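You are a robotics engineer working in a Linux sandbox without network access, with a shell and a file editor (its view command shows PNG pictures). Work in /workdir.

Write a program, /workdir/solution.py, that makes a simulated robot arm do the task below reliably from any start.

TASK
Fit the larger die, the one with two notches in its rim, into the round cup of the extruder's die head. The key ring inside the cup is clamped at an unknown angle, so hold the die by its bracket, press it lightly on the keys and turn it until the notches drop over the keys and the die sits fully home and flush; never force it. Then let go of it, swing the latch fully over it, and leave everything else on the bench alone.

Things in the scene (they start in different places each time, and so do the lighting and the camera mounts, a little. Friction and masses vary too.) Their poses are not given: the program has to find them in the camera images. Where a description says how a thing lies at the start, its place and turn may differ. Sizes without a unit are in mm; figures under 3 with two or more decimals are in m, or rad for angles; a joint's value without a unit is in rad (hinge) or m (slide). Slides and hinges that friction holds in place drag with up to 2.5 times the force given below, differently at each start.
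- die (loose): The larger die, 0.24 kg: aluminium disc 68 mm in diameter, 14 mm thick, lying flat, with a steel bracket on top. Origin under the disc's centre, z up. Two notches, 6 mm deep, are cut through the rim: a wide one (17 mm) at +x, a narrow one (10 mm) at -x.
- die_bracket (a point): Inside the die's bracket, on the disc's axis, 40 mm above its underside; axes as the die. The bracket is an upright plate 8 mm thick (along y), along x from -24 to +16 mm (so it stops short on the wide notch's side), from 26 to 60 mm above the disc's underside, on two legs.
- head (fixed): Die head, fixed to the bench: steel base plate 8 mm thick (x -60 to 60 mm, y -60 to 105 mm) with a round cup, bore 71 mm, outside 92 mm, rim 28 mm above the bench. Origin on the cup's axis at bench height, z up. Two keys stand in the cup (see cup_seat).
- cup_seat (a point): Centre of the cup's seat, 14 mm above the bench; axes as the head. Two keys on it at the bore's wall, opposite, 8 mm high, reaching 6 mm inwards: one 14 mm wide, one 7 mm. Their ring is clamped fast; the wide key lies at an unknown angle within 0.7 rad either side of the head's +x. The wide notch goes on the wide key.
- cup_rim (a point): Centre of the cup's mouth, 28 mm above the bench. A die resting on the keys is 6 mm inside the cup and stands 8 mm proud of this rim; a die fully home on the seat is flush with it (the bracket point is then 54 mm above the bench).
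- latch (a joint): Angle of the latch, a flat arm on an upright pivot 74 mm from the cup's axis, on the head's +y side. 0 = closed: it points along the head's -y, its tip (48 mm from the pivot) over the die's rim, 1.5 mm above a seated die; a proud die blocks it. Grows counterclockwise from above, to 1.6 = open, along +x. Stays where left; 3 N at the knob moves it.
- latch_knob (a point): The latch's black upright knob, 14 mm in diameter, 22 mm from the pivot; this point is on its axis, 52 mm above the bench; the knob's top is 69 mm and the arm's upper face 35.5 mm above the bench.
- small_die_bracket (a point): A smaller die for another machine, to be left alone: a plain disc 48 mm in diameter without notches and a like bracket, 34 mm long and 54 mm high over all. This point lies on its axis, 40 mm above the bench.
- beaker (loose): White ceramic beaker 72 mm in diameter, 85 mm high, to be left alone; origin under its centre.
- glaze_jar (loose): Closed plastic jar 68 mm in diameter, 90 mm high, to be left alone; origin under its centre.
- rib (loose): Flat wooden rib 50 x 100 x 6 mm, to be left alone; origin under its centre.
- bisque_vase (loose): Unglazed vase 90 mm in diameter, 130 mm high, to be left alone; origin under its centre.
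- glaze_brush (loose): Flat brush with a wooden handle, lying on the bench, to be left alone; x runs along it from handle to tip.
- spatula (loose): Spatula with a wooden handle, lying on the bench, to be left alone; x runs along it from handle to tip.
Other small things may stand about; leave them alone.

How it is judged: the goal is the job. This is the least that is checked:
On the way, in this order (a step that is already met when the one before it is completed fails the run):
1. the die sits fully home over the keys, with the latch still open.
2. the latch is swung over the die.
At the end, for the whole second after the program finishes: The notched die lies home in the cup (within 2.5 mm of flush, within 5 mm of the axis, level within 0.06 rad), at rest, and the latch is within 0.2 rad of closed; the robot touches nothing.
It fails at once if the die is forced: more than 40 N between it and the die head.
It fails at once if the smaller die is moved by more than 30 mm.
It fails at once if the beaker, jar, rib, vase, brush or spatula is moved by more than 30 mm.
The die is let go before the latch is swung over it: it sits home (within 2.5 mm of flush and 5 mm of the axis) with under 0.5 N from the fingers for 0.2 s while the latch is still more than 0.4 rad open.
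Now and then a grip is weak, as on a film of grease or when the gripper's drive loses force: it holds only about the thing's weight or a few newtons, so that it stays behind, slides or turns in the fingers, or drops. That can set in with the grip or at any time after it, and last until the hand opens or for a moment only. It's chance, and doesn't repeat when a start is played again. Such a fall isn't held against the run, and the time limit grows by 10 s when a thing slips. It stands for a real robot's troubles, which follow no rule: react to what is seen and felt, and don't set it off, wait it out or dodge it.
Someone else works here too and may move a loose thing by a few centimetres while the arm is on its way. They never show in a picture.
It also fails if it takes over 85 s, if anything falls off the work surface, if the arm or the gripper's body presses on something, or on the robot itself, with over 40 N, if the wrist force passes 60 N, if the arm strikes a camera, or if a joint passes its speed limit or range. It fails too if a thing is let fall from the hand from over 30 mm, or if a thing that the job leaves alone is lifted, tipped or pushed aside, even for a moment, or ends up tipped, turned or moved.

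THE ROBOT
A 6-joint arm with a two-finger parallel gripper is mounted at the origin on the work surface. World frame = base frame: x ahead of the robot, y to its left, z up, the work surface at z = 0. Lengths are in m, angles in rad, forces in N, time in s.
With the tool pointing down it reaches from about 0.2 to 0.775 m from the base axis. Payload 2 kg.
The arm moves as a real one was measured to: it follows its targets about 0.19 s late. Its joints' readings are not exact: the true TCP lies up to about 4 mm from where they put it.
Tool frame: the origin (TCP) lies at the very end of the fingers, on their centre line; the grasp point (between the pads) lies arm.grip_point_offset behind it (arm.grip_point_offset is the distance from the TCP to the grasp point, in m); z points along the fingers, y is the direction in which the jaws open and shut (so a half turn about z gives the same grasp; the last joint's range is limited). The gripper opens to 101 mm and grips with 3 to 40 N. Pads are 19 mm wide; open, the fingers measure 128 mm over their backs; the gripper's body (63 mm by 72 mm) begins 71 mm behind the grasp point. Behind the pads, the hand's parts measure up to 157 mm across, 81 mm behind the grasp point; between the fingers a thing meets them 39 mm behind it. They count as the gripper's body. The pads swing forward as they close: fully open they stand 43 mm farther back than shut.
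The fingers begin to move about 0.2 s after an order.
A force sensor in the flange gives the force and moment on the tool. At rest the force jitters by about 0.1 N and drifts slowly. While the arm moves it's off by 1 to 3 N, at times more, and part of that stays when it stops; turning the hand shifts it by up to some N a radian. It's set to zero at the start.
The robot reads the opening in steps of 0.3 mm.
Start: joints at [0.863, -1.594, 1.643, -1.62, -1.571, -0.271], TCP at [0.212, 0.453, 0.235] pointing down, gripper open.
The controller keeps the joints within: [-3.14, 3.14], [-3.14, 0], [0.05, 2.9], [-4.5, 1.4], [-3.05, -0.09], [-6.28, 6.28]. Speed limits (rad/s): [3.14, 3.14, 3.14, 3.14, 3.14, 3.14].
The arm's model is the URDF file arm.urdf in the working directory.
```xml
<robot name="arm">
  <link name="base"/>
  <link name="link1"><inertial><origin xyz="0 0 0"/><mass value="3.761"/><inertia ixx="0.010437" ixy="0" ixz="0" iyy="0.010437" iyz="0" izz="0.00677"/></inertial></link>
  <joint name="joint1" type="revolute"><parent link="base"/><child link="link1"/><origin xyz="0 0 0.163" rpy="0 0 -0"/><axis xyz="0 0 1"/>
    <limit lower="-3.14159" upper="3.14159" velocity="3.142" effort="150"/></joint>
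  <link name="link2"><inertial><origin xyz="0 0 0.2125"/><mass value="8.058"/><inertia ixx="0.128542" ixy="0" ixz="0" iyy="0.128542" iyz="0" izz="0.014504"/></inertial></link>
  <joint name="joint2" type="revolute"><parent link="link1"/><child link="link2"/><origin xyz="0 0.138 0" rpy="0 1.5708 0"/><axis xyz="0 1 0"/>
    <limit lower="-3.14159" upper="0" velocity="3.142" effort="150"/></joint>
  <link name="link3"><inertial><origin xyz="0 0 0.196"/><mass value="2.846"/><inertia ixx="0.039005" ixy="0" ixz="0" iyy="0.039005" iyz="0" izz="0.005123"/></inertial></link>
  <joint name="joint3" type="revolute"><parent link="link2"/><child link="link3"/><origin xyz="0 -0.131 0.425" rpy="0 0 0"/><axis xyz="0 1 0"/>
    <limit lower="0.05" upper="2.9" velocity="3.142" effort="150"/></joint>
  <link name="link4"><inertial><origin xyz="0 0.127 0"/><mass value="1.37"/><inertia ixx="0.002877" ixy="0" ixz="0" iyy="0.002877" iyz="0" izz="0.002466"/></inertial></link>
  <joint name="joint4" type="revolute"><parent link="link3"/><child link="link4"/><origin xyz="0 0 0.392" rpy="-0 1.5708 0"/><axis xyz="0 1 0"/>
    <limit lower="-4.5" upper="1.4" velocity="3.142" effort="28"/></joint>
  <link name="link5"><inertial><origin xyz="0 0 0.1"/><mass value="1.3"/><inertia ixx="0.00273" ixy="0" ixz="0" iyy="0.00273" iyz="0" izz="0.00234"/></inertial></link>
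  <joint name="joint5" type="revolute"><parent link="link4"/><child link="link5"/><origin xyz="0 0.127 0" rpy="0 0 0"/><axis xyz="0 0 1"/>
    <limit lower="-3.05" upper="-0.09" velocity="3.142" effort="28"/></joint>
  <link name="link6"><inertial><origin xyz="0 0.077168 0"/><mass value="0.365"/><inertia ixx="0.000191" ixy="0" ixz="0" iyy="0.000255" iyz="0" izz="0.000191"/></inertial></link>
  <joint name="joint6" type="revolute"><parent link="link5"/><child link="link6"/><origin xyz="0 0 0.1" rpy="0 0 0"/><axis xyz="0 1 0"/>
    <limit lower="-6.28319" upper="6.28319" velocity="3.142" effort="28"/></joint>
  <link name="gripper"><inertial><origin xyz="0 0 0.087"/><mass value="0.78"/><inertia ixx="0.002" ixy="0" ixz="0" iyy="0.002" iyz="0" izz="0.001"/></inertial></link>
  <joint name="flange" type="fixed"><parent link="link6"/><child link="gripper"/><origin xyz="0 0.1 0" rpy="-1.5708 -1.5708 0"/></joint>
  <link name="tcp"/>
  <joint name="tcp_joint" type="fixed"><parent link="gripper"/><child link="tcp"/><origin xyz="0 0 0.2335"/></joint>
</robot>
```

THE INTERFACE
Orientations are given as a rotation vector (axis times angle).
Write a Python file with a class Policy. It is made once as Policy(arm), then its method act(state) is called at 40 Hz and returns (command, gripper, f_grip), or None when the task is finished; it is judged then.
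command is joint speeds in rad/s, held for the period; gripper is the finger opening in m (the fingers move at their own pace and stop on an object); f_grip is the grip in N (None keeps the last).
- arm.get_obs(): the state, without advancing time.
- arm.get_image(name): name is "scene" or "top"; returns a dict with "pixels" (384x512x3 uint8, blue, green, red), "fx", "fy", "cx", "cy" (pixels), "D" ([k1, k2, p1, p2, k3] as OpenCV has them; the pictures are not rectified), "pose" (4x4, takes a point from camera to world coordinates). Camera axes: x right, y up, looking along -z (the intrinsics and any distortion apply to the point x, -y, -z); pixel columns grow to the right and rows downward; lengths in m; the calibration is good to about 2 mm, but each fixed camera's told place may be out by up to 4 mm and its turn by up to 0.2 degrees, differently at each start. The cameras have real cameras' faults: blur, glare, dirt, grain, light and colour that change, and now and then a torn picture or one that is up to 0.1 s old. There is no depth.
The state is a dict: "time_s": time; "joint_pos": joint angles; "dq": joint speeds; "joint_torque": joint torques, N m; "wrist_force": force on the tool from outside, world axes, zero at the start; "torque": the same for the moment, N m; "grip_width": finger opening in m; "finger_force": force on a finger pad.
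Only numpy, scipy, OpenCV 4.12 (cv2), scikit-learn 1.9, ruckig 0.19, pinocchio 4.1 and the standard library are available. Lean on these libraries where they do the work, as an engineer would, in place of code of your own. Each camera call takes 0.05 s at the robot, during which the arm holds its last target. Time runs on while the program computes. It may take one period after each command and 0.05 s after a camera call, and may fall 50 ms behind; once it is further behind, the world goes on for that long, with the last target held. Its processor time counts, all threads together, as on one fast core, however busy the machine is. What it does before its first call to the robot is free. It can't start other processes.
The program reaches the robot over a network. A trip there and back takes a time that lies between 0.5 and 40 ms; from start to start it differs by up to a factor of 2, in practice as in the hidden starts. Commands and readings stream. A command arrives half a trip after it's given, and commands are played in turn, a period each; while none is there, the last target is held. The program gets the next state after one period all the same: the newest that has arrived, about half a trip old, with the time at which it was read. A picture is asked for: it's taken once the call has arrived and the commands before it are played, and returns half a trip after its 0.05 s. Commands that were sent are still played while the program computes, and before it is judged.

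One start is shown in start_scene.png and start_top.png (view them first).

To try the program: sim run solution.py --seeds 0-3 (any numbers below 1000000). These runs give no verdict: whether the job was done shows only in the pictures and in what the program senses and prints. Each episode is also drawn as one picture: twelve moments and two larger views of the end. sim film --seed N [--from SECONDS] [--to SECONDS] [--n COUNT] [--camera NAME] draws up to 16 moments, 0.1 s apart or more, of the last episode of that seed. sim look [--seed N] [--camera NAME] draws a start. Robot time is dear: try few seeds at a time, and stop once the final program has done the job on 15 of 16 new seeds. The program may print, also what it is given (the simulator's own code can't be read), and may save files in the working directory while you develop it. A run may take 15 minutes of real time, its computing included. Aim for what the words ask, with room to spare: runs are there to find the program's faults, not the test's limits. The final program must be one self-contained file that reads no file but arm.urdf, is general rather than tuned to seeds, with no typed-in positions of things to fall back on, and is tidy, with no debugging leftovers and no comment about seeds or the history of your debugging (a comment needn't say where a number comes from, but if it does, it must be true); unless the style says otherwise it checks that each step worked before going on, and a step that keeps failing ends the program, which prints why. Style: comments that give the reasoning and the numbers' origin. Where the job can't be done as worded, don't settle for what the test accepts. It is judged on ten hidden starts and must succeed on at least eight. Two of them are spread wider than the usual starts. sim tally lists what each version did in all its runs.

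```bash
cd /workdir; ls -la; sim --help; nproc
```

View /workdir/start_scene.png

View /workdir/start_top.png

```text
total 468
drwxr-xr-x  3 agent agent   4096 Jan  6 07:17 .
drwxr-xr-x 23 root  root    4096 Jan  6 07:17 ..
-rw-r--r--  1 agent agent   2854 Jan  1  1970 arm.urdf
drwxr-xr-x  2 agent agent   4096 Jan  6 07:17 pics
-rw-r--r--  1 agent agent 224497 Jan  1  1970 start_scene.png
-rw-r--r--  1 agent agent 237493 Jan  1  1970 start_top.png
usage: sim [-h] {run,look,film,tally} ...

positional arguments:
  {run,look,film,tally}

options:
  -h, --help            show this help message and exit
4
```

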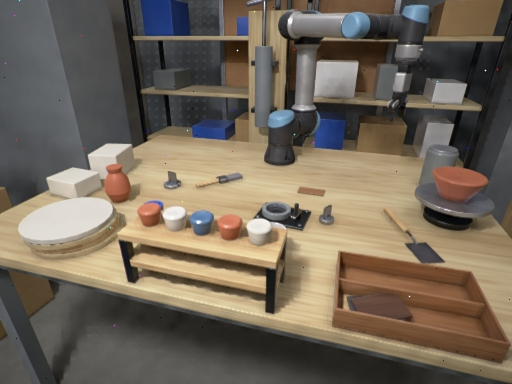

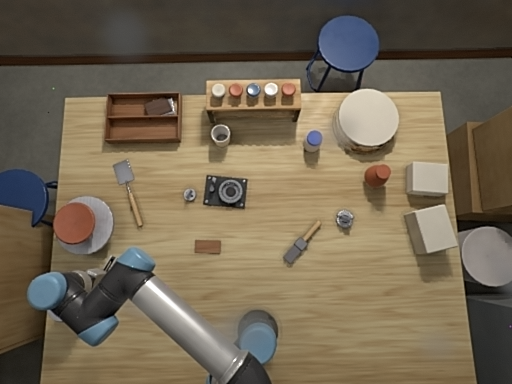

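```bash
cd /workdir; sim run --help; sim look --help; sim film --help; sim tally; ls pics; python -V; python -c "import matplotlib; print(matplotlib.__version__)"; pip list 2>/dev/null
```

```bash
cd /workdir; python -c "
import cv2
a=cv2.imread('start_top.png');b=cv2.imread('start_scene.png');print(a.shape)
A=cv2.resize(a[160:250,170:370],None,fx=7,fy=7,interpolation=cv2.INTER_CUBIC)
B=cv2.resize(b[155:245,150:350],None,fx=7,fy=7,interpolation=cv2.INTER_CUBIC)
import numpy as np
cv2.imwrite('/tmp/z.png',np.vstack([A,B]))"
```

View /tmp/z.png

```text
usage: sim run [-h] [--seeds SEEDS] [--film] program

positional arguments:
  program

options:
  -h, --help     show this help message and exit
  --seeds SEEDS
  --film
usage: sim look [-h] [--seed SEED] [--camera CAMERA]

options:
  -h, --help       show this help message and exit
  --seed SEED
  --camera CAMERA
usage: sim film [-h] [--seed SEED] [--from START] [--to STOP] [--n N]
                [--camera CAMERA]

options:
  -h, --help       show this help message and exit
  --seed SEED
  --from START
  --to STOP
  --n N
  --camera CAMERA
no runs yet
Python 3.13.15
Traceback (most recent call last):
  File "<string>", line 1, in <module>
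    import matplotlib; print(matplotlib.__version__)
    ^^^^^^^^^^^^^^^^^
ModuleNotFoundError: No module named 'matplotlib'
```

```text
(384, 512, 3)
```

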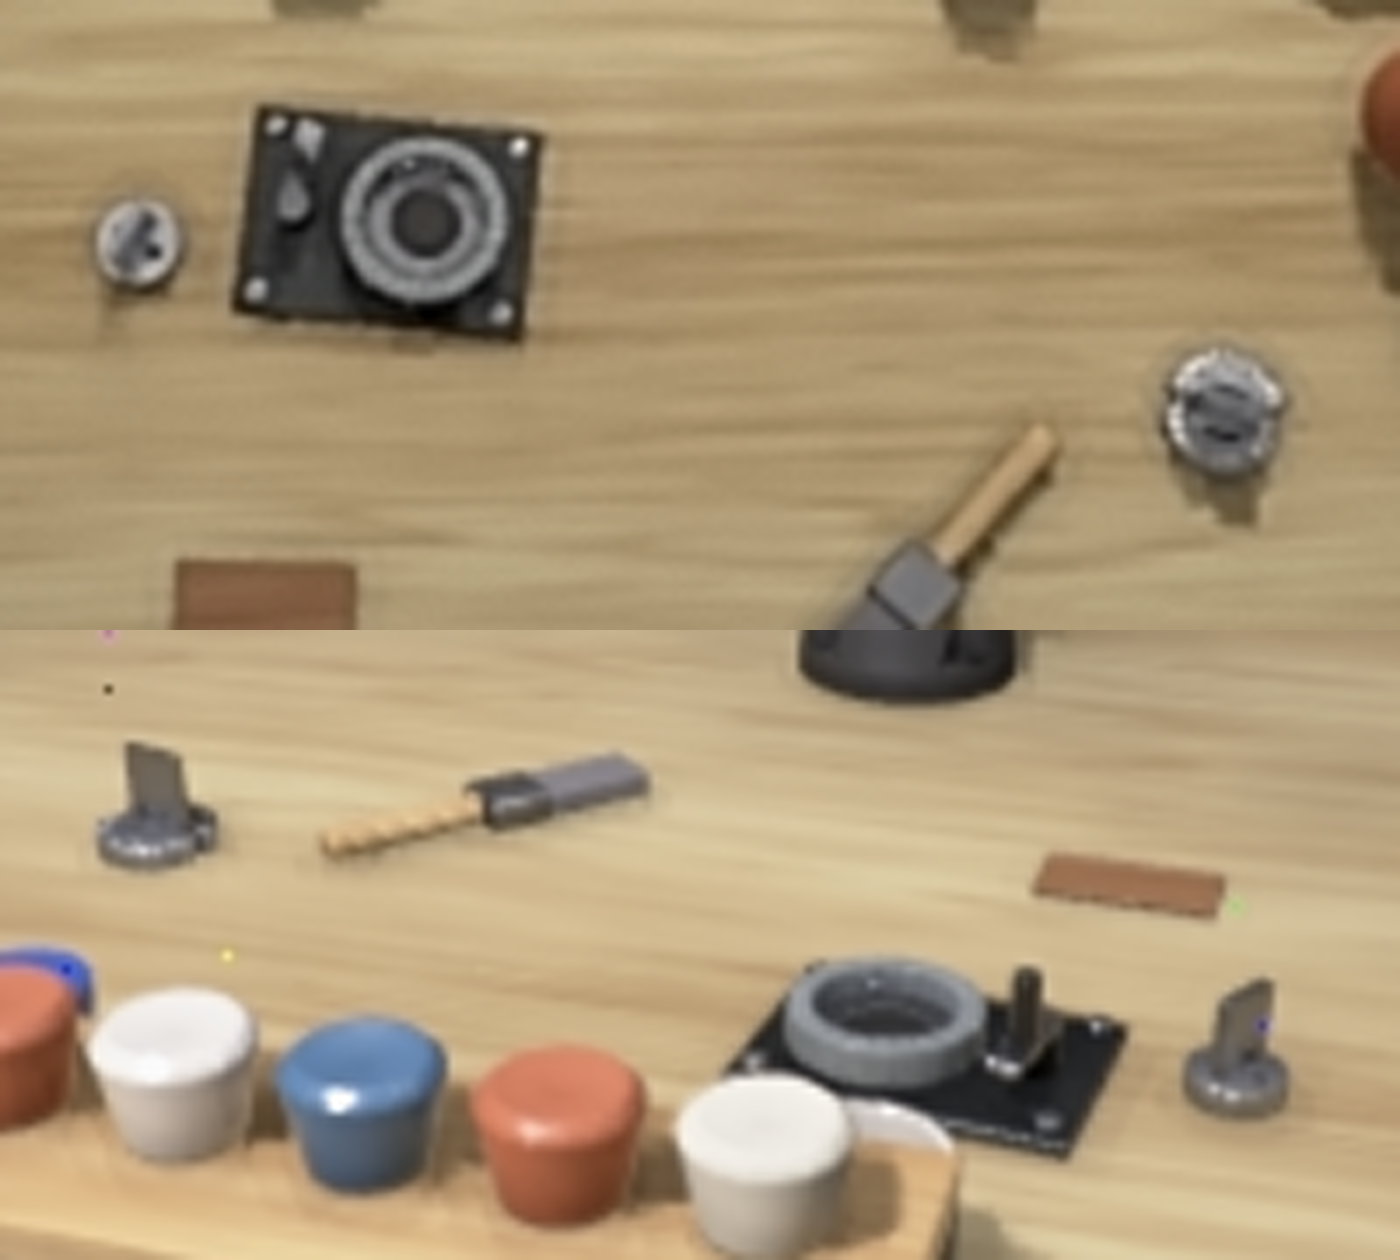

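```bash
cd /workdir; time sim look --seed 1; sim look --seed 2 --camera top; ls pics
```

```text
picture: /workdir/pics/look_1.png
picture: /workdir/pics/look_2.png
look_1.png
look_2.png

real	0m5.172s
user	0m0.038s
sys	0m0.000s
```

```bash
cd /workdir; cat > cap.py <<'E'
import numpy as np, pickle, time, os
class Policy:
    def __init__(s, arm):
        s.arm=arm
        print([a for a in dir(arm) if not a.startswith('_')], arm.grip_point_offset)
    def act(s, st):
        d={'top':[], 'scene':[], 'st':st}
        for i in range(5):
            for c in ('top','scene'):
                d[c].append(s.arm.get_image(c))
        os.makedirs('data',exist_ok=True)
        n=int(time.time()*1000)
        pickle.dump(d,open('data/c%d.pkl'%n,'wb'))
        print(n, st, s.arm.get_obs()['time_s'])
        for c in ('top','scene'): print({k:v for k,v in d[c][0].items() if k!='pixels'})
        return None
E
time sim run cap.py --seeds 0-3; ls data pics
```

View /workdir/pics/look_1.png

```text
seed 0: ran (2.12 s)
  peaks (forces smoothed over 0.04 s; joint_speed as a share of its limit): {'wrist_N': 0.02, 'joint_speed': 0.0}
  printed:
    ['MotionError', 'get_image', 'get_obs', 'grip_point_offset'] 0.015
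    1799219943189 {'time_s': 0.0, 'joint_pos': array([ 0.862692, -1.5939  ,  1.643412, -1.6203  , -1.5708  , -0.271308]), 'dq': array([ 0.00112988, -0.00055538, -0.00186523, -0.0009311 , -0.00176699,
            0.00017023]), 'joint_torque': array([ 3.93117578e-03, -2.14143884e+01, -2.25275075e+01, -2.41095388e+00,
           -9.60589321e-03,  1.93213974e-03]), 'wrist_force': array([0., 0., 0.]), 'torque': array([-5.94275916e-05, -8.36165200e-04,  5.05805025e-04]), 'finger_force': 0.0, 'grip_width': 0.100683} 0.8
    {'fx': 351.8186666666667, 'fy': 351.8186666666667, 'cx': 255.5, 'cy': 191.5, 'D': array([-0.05,  0.06,  0.  ,  0.  ,  0.  ]), 'pose': array([[-2.23068639e-02,  9.79646068e-01, -1.99489313e-01,
             2.70282950e-01],
           [-9.99749042e-01, -2.22699846e-02,  2.42901744e-03,
             1.29152499e-03],
           [-2.06304655e-03,  1.99493433e-01,  9.79896991e-01,
             1.36184838e+00],
           [ 0.00000000e+00,  0.00000000e+00,  0.00000000e+00,
             1.00000000e+00]])}
    {'fx': 313.44800000000004, 'fy': 313.03200000000004, 'cx': 255.484, 'cy': 190.44400000000002, 'D': array([-0.05131,  0.06301, -0.00028,  0.00131, -0.0217 ]), 'pose': array([[-0.26130758, -0.45489848,  0.85134348,  1.41503883],
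           [ 0.96523494, -0.12891309,  0.22738277,  0.25157875],
           [ 0.00631324,  0.88116331,  0.47276988,  0.54879226],
           [ 0.        ,  0.        ,  0.        ,  1.        ]])}
seed 1: ran (2.01 s)
  peaks (forces smoothed over 0.04 s; joint_speed as a share of its limit): {'wrist_N': 0.02, 'joint_speed': 0.0}
  printed:
    ['MotionError', 'get_image', 'get_obs', 'grip_point_offset'] 0.015
    1799219942231 {'time_s': 0.0, 'joint_pos': array([ 0.862704, -1.5939  ,  1.6434  , -1.6203  , -1.5708  , -0.271296]), 'dq': array([-0.00021687,  0.00039398, -0.00157799, -0.00020162,  0.00198059,
            0.00186952]), 'joint_torque': array([ 4.99954900e-03, -2.14208489e+01, -2.25250691e+01, -2.41022223e+00,
           -4.16170109e-03,  4.54936192e-03]), 'wrist_force': array([0., 0., 0.]), 'torque': array([0.00969163, 0.00646071, 0.00365191]), 'finger_force': 0.0, 'grip_width': 0.100683} 0.7
    {'fx': 351.8186666666667, 'fy': 351.8186666666667, 'cx': 255.5, 'cy': 191.5, 'D': array([-0.05,  0.06,  0.  ,  0.  ,  0.  ]), 'pose': array([[-3.82615407e-02,  9.77797649e-01, -2.06028668e-01,
             2.55250480e-01],
           [-9.99234955e-01, -3.91088604e-02, -4.02025404e-05,
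             1.11091046e-02],
           [-8.09685635e-03,  2.05869508e-01,  9.78545955e-01,
             1.38449576e+00],
           [ 0.00000000e+00,  0.00000000e+00,  0.00000000e+00,
             1.00000000e+00]])}
    {'fx': 313.44800000000004, 'fy': 313.03200000000004, 'cx': 255.484, 'cy': 190.44400000000002, 'D': array([-0.05131,  0.06301, -0.00028,  0.00131, -0.0217 ]), 'pose': array([[-0.2293221 , -0.43723038,  0.86962116,  1.41696702],
           [ 0.9733202 , -0.11006932,  0.20132695,  0.22958079],
           [ 0.00769235,  0.89258856,  0.45080649,  0.51233311],
           [ 0.        ,  0.        ,  0.        ,  1.        ]])}
seed 2: ran (2.03 s)
  peaks (forces smoothed over 0.04 s; joint_speed as a share of its limit): {'wrist_N': 0.02, 'joint_speed': 0.0}
  printed:
    ['MotionError', 'get_image', 'get_obs', 'grip_point_offset'] 0.015
    1799219940950 {'time_s': 0.0, 'joint_pos': array([ 0.862704, -1.5939  ,  1.6434  , -1.6203  , -1.5708  , -0.271296]), 'dq': array([-0.00045973, -0.00082195,  0.0013235 ,  0.0005821 ,  0.00103693,
           -0.00126178]), 'joint_torque': array([ 3.94887450e-03, -2.14251916e+01, -2.25277000e+01, -2.41105210e+00,
           -9.15885201e-03, -3.58741539e-03]), 'wrist_force': array([0., 0., 0.]), 'torque': array([-0.00014878,  0.00140798,  0.00106175]), 'finger_force': 0.0, 'grip_width': 0.100683} 0.725
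    {'fx': 351.8186666666667, 'fy': 351.8186666666667, 'cx': 255.5, 'cy': 191.5, 'D': array([-0.05,  0.06,  0.  ,  0.  ,  0.  ]), 'pose': array([[-0.09286016,  0.97498187, -0.20195875,  0.26492659],
           [-0.99567519, -0.09035634,  0.02160224,  0.02902087],
           [ 0.00281354,  0.2030913 ,  0.97915576,  1.38757067],
           [ 0.        ,  0.        ,  0.        ,  1.        ]])}
    {'fx': 313.44800000000004, 'fy': 313.03200000000004, 'cx': 255.484, 'cy': 190.44400000000002, 'D': array([-0.05131,  0.06301, -0.00028,  0.00131, -0.0217 ]), 'pose': array([[-0.2656497 , -0.45183718,  0.85162985,  1.43498805],
           [ 0.96380687, -0.10384734,  0.24554437,  0.25612421],
           [-0.02250658,  0.88603549,  0.46307079,  0.53654445],
           [ 0.        ,  0.        ,  0.        ,  1.        ]])}
seed 3: ran (2.08 s)
  peaks (forces smoothed over 0.04 s; joint_speed as a share of its limit): {'wrist_N': 0.02, 'joint_speed': 0.0}
  printed:
    ['MotionError', 'get_image', 'get_obs', 'grip_point_offset'] 0.015
    1799219942944 {'time_s': 0.0, 'joint_pos': array([ 0.862704, -1.5939  ,  1.6434  , -1.6203  , -1.570788, -0.271296]), 'dq': array([-0.00078045,  0.00102372,  0.00029818,  0.00096977, -0.00052785,
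           -0.00080443]), 'joint_torque': array([-1.74611349e-04, -2.14324879e+01, -2.25288100e+01, -2.40552482e+00,
           -6.83399399e-03, -7.45062078e-04]), 'wrist_force': array([0., 0., 0.]), 'torque': array([-0.00762968,  0.00119502,  0.0058163 ]), 'finger_force': 0.0, 'grip_width': 0.100683} 0.775
    {'fx': 351.8186666666667, 'fy': 351.8186666666667, 'cx': 255.5, 'cy': 191.5, 'D': array([-0.05,  0.06,  0.  ,  0.  ,  0.  ]), 'pose': array([[ 0.02299534,  0.9840105 , -0.17661981,  0.27818903],
           [-0.99972084,  0.02167433, -0.00940524,  0.01209811],
           [-0.00542674,  0.17678678,  0.98423421,  1.38890292],
           [ 0.        ,  0.        ,  0.        ,  1.        ]])}
    {'fx': 313.44800000000004, 'fy': 313.03200000000004, 'cx': 255.484, 'cy': 190.44400000000002, 'D': array([-0.05131,  0.06301, -0.00028,  0.00131, -0.0217 ]), 'pose': array([[-0.25527454, -0.45262969,  0.85437771,  1.43356111],
           [ 0.96684596, -0.11345327,  0.22877333,  0.24023179],
           [-0.00661766,  0.88445165,  0.46658492,  0.53767456],
           [ 0.        ,  0.        ,  0.        ,  1.        ]])}
4 run
data:
c1799219940950.pkl
c1799219942231.pkl
c1799219942944.pkl
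c1799219943189.pkl

pics:
look_1.png
look_2.png

real	0m23.710s
user	0m0.043s
sys	0m0.017s
```

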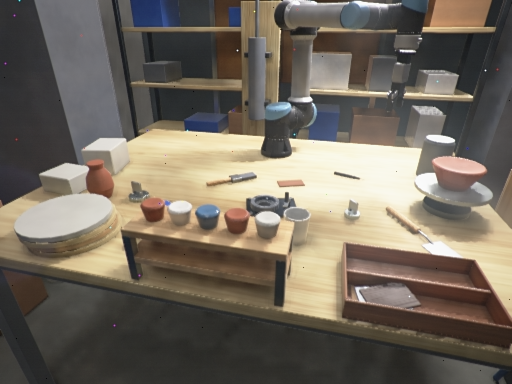

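```bash
cd /workdir; cd data; mv c1799219943189.pkl s0.pkl; mv c1799219942231.pkl s1.pkl; mv c1799219940950.pkl s2.pkl; mv c1799219942944.pkl s3.pkl; cd ..
sed -i '/print(\[a/d; /for c in (.top.,.scene.): print/d; s/print(n, st.*/print("ID",n)/' cap.py
sim run cap.py --seeds 4-19 > cap.log; python - <<'E'
import re,os
t=open('cap.log').read()
for s,n in re.findall(r'seed (\d+):.*?ID (\d+)',t,re.S): os.rename(f'data/c{n}.pkl',f'data/s{s}.pkl')
import pickle,numpy as np,cv2
for k in range(2):
    ims=[np.median([i['pixels'] for i in pickle.load(open(f'data/s{s}.pkl','rb'))['top']],0).astype('uint8')[70:330,30:490] for s in range(k*10,k*10+10)]
    ims+= [ims[0]*0]*2
    cv2.imwrite(f'/tmp/m{k}.png',np.vstack([np.hstack(ims[i*3:i*3+3]) for i in range(4)]))
E
ls data
```

View /tmp/m0.png

View /tmp/m1.png

```text
s0.pkl
s1.pkl
s10.pkl
s11.pkl
s12.pkl
s13.pkl
s14.pkl
s15.pkl
s16.pkl
s17.pkl
s18.pkl
s19.pkl
s2.pkl
s3.pkl
s4.pkl
s5.pkl
s6.pkl
s7.pkl
s8.pkl
s9.pkl
```

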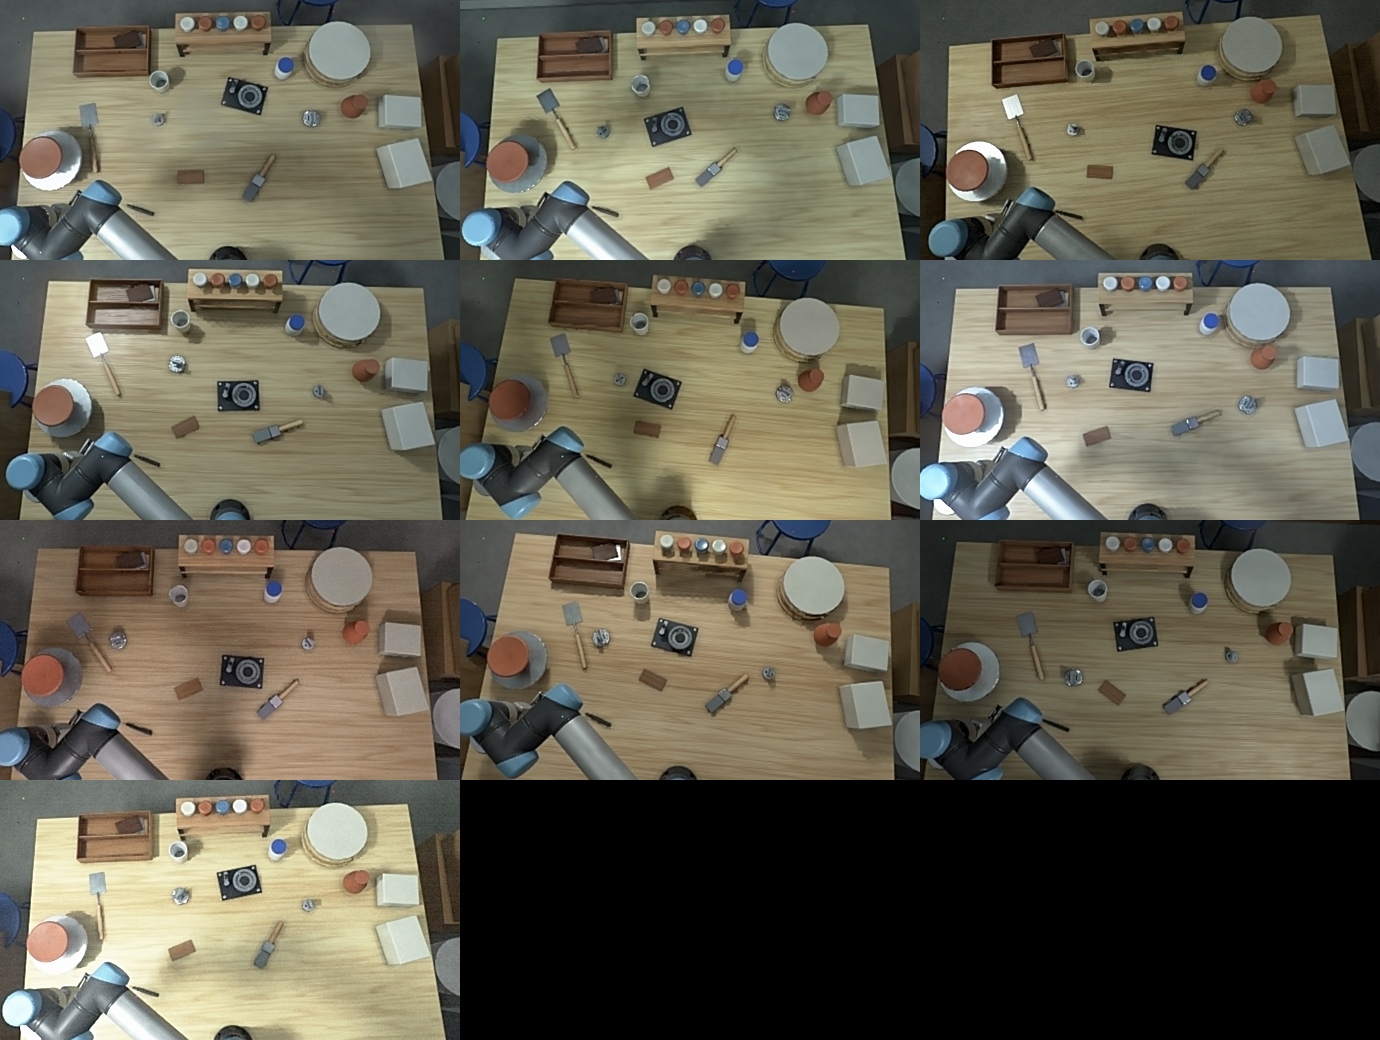

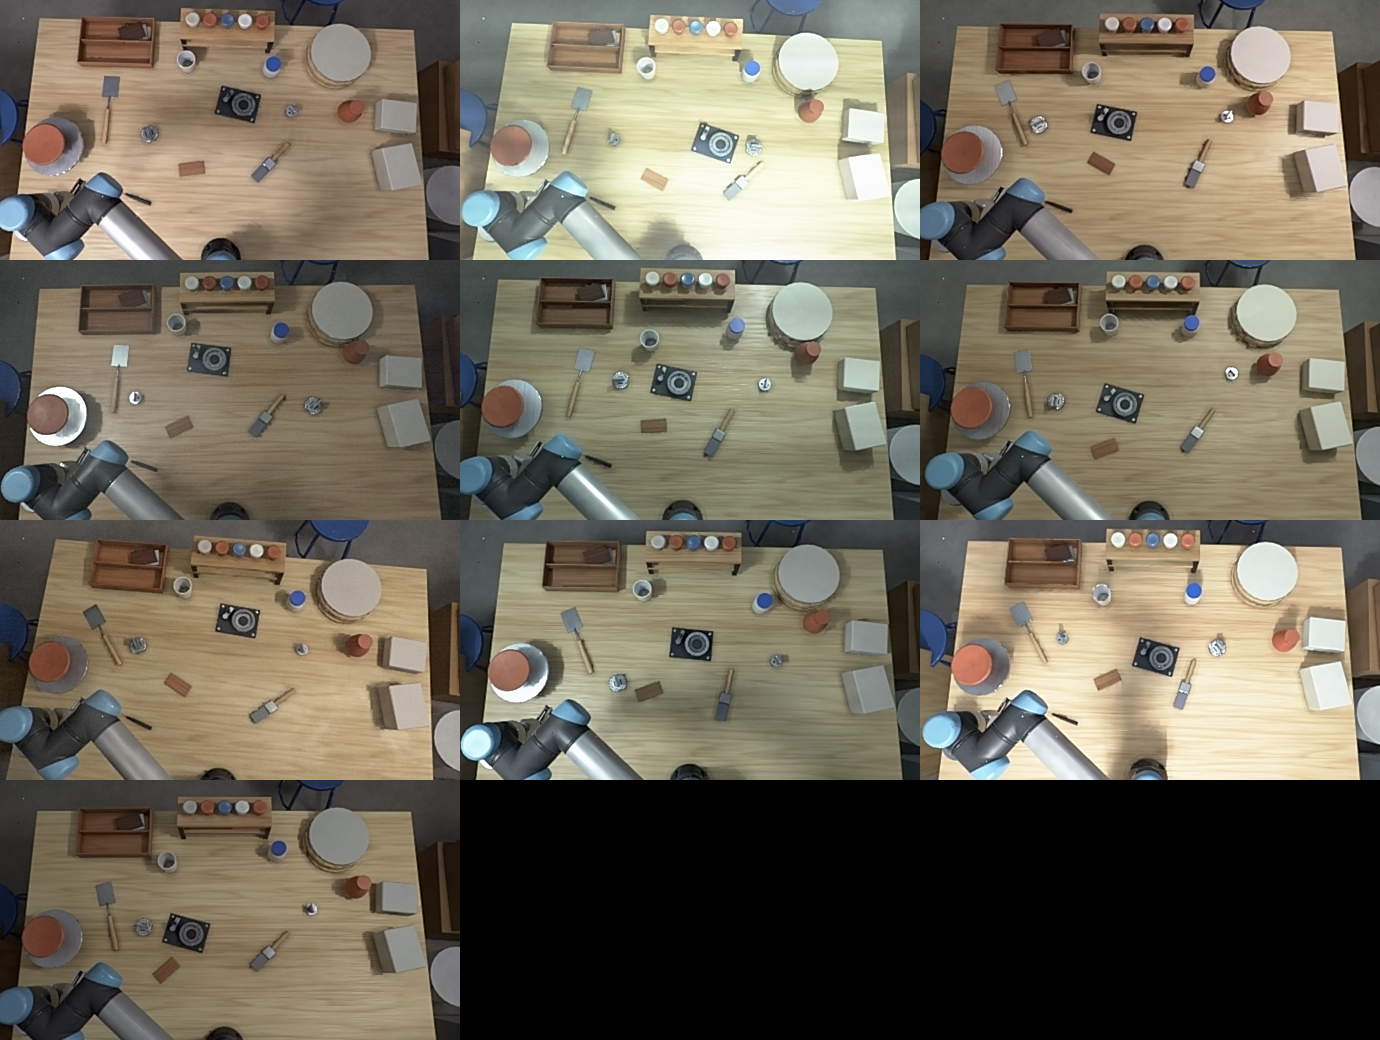

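```bash
cd /workdir; cat > u.py <<'E'
import pickle,numpy as np,cv2
class Cam:
    def __init__(s,d):
        s.K=np.array([[d['fx'],0,d['cx']],[0,d['fy'],d['cy']],[0,0,1]]);s.D=np.array(d['D']);P=np.array(d['pose'])
        s.R=P[:3,:3]@np.diag([1,-1,-1]);s.t=P[:3,3]
    def proj(s,X):
        c=(X-s.t)@s.R;x=c[...,0]/c[...,2];y=c[...,1]/c[...,2];r=x*x+y*y;k1,k2,p1,p2,k3=s.D
        f=1+r*(k1+r*(k2+r*k3))
        return np.stack([s.K[0,0]*(x*f+2*p1*x*y+p2*(r+2*x*x))+s.K[0,2],s.K[1,1]*(y*f+p1*(r+2*y*y)+2*p2*x*y)+s.K[1,2]],-1)
    def back(s,uv,z):
        n=cv2.undistortPoints(np.array(uv,float).reshape(-1,1,2),s.K,s.D).reshape(-1,2)
        d=np.c_[n,np.ones(len(n))]@s.R.T
        return s.t+d*((z-s.t[2])/d[:,2:])
def load(s):
    d=pickle.load(open(f'data/s{s}.pkl','rb'))
    return {c:(Cam(d[c][0]),np.median([i['pixels'] for i in d[c]],0).astype('uint8')) for c in ('top','scene')}
def crop(cam,im,X,r,f):
    u=cam.proj(np.array(X,float))
    M=np.array([[1/f,0,u[0]-r],[0,1/f,u[1]-r]])
    return cv2.warpAffine(im,M,(2*r*f,2*r*f),flags=cv2.INTER_CUBIC|cv2.WARP_INVERSE_MAP)
# rough hand labels (montage px) for offline viewing only
DIE=[(311,118),(782,112),(1243,117),(177,364),(784,393),(1247,404),(118,638),(601,637),(1073,676),(180,896),(149,133),(753,147),(1039,125),(314,405),(621,380),(1056,401),(137,645),(618,682),(1217,647),(144,927)]
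HEAD=[(250,96),(672,124),(1178,142),(243,395),(662,389),(1136,376),(246,672),(680,637),(1140,633),(244,881),(243,104),(720,143),(1118,123),(213,360),(678,383),(1124,404),(242,621),(696,644),(1160,658),(190,934)]
def lab(L,s,cam,z):
    x,y=L[s];return cam.back([x%460+30,y%260+70],z)[0]
E
python - <<'E'
from u import *
D=[];H=[]
for s in range(20):
    d=load(s);c,im=d['top'];X=lab(DIE,s,c,.02);Y=lab(HEAD,s,c,.028);print(s,X.round(3),Y.round(3))
    D.append(np.vstack([crop(c,im,X,16,6),crop(*d['scene'],X,16,6)]))
    H.append(np.vstack([crop(c,im,Y+[0,.02,0],32,4),crop(*d['scene'],Y+[0,.02,0],32,4)]))
D.append(D[0]*0)
cv2.imwrite('/tmp/d.png',np.vstack([np.hstack(D[i*7:i*7+7]) for i in range(3)]))
cv2.imwrite('/tmp/h.png',np.vstack([np.hstack(H[i*6:i*6+6]) for i in range(2)]))
E
```

View /tmp/d.png

View /tmp/h.png

```text
0 [ 0.55  -0.336  0.02 ] [ 0.642 -0.101  0.028]
1 [ 0.566 -0.375  0.02 ] [0.533 0.065 0.028]
2 [ 0.529 -0.391  0.02 ] [ 0.452 -0.12   0.028]
3 [0.591 0.221 0.02 ] [ 0.47  -0.044  0.028]
4 [ 0.531 -0.377  0.02 ] [0.506 0.106 0.028]
5 [ 0.44  -0.395  0.02 ] [0.556 0.038 0.028]
6 [0.557 0.42  0.02 ] [ 0.428 -0.084  0.028]
7 [0.525 0.355 0.02 ] [0.554 0.046 0.028]
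8 [0.399 0.268 0.02 ] [0.574 0.014 0.028]
9 [0.582 0.185 0.02 ] [ 0.63  -0.073  0.028]
10 [0.468 0.294 0.02 ] [ 0.593 -0.074  0.028]
11 [ 0.453 -0.251  0.02 ] [ 0.46  -0.12   0.028]
12 [0.524 0.418 0.02 ] [0.533 0.108 0.028]
13 [ 0.44  -0.336  0.02 ] [0.623 0.058 0.028]
14 [0.522 0.254 0.02 ] [0.514 0.03  0.028]
15 [0.444 0.375 0.02 ] [0.436 0.106 0.028]
16 [0.509 0.365 0.02 ] [ 0.64  -0.042  0.028]
17 [0.368 0.284 0.02 ] [ 0.52  -0.013  0.028]
18 [ 0.504 -0.261  0.02 ] [ 0.454 -0.037  0.028]
19 [0.45  0.316 0.02 ] [0.422 0.135 0.028]
```

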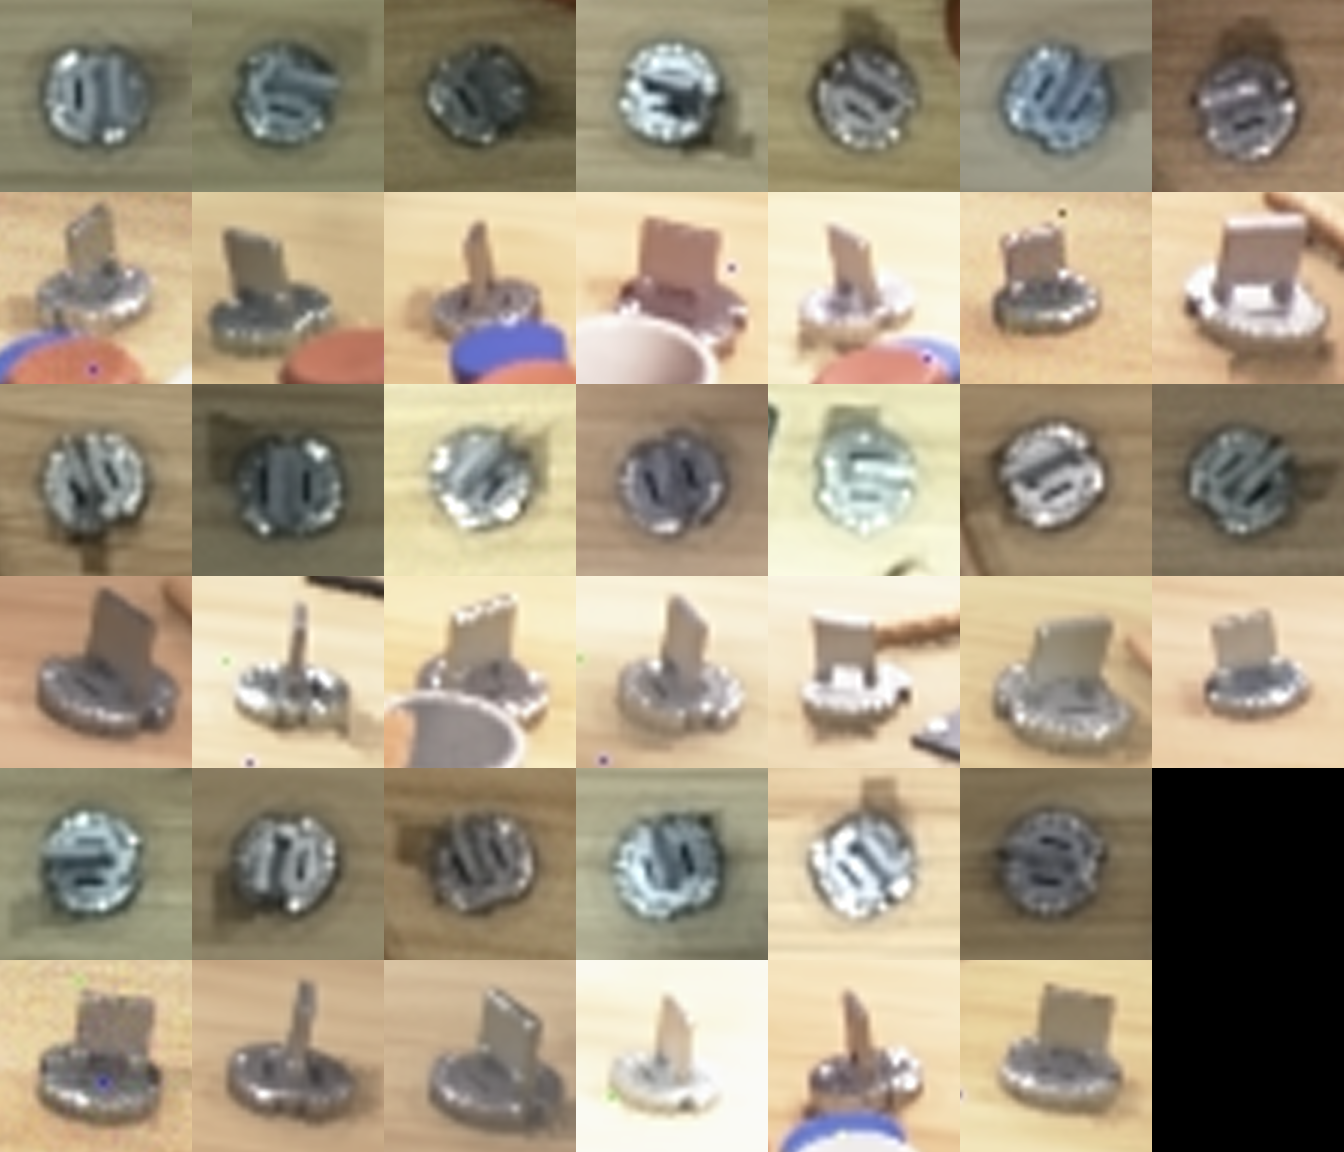

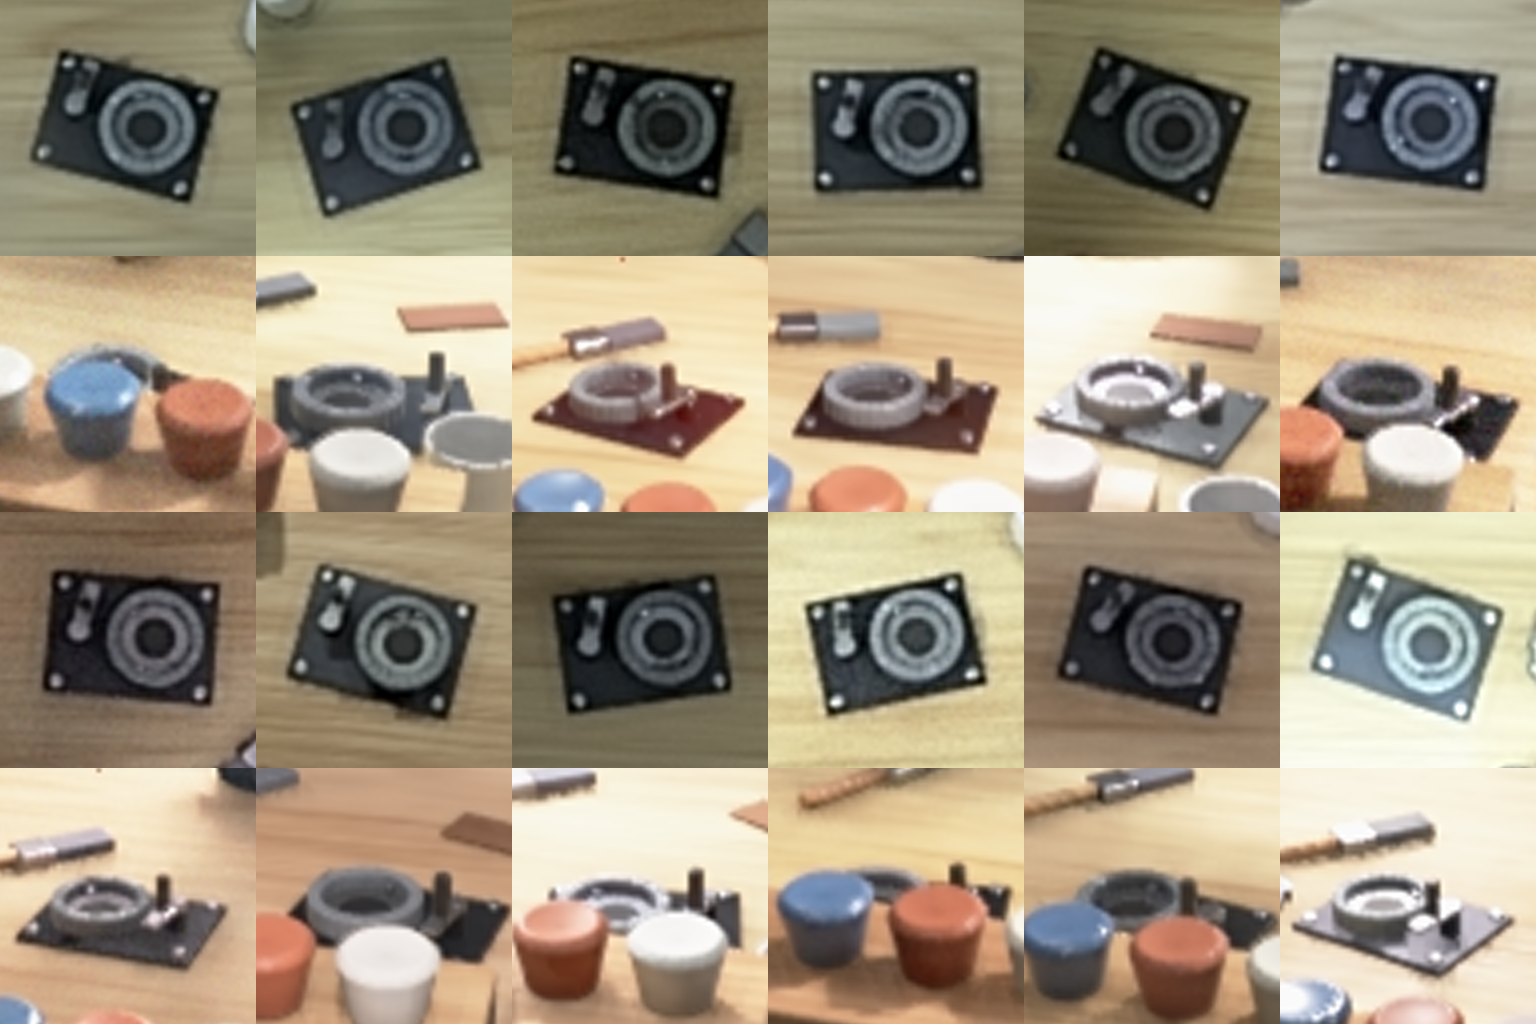

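```bash
cd /workdir; cat > t1.py <<'E'
from u import *
def rect(c,im,z,res=.003):
    xs=np.arange(.85,.2,-res);ys=np.arange(.65,-.65,-res)
    X=np.stack(np.broadcast_arrays(xs[:,None],ys[None],z),-1)
    uv=c.proj(X).astype('f4');return cv2.remap(im,uv[...,0],uv[...,1],cv2.INTER_LINEAR),X
o=[]
for s in range(20):
    c,im=load(s)['top'];r,X=rect(c,im,.014)
    bg=cv2.medianBlur(r,61).astype('f4');f=r.astype('f4')
    ch=lambda a:np.log((a[...,0]+8)/(.5*(a[...,2]+a[...,1])+8))
    g=ch(f)-ch(bg);print(s,np.median(ch(bg)).round(2),end=' ')
    o.append(np.clip(60+g*300,0,255).astype('u1'))
o.append(o[0]*0)
cv2.imwrite('/tmp/f.png',np.vstack([np.hstack(o[i*3:i*3+3]) for i in range(7)]))
E
python t1.py
```

View /tmp/f.png

```text
0 -0.22 1 -0.22 2 -0.31 3 -0.23 4 -0.33 5 -0.13 6 -0.29 7 -0.3 8 -0.26 9 -0.25 10 -0.25 11 -0.2 12 -0.3 13 -0.23 14 -0.19 15 -0.25 16 -0.33 17 -0.2 18 -0.23 19 -0.28
```

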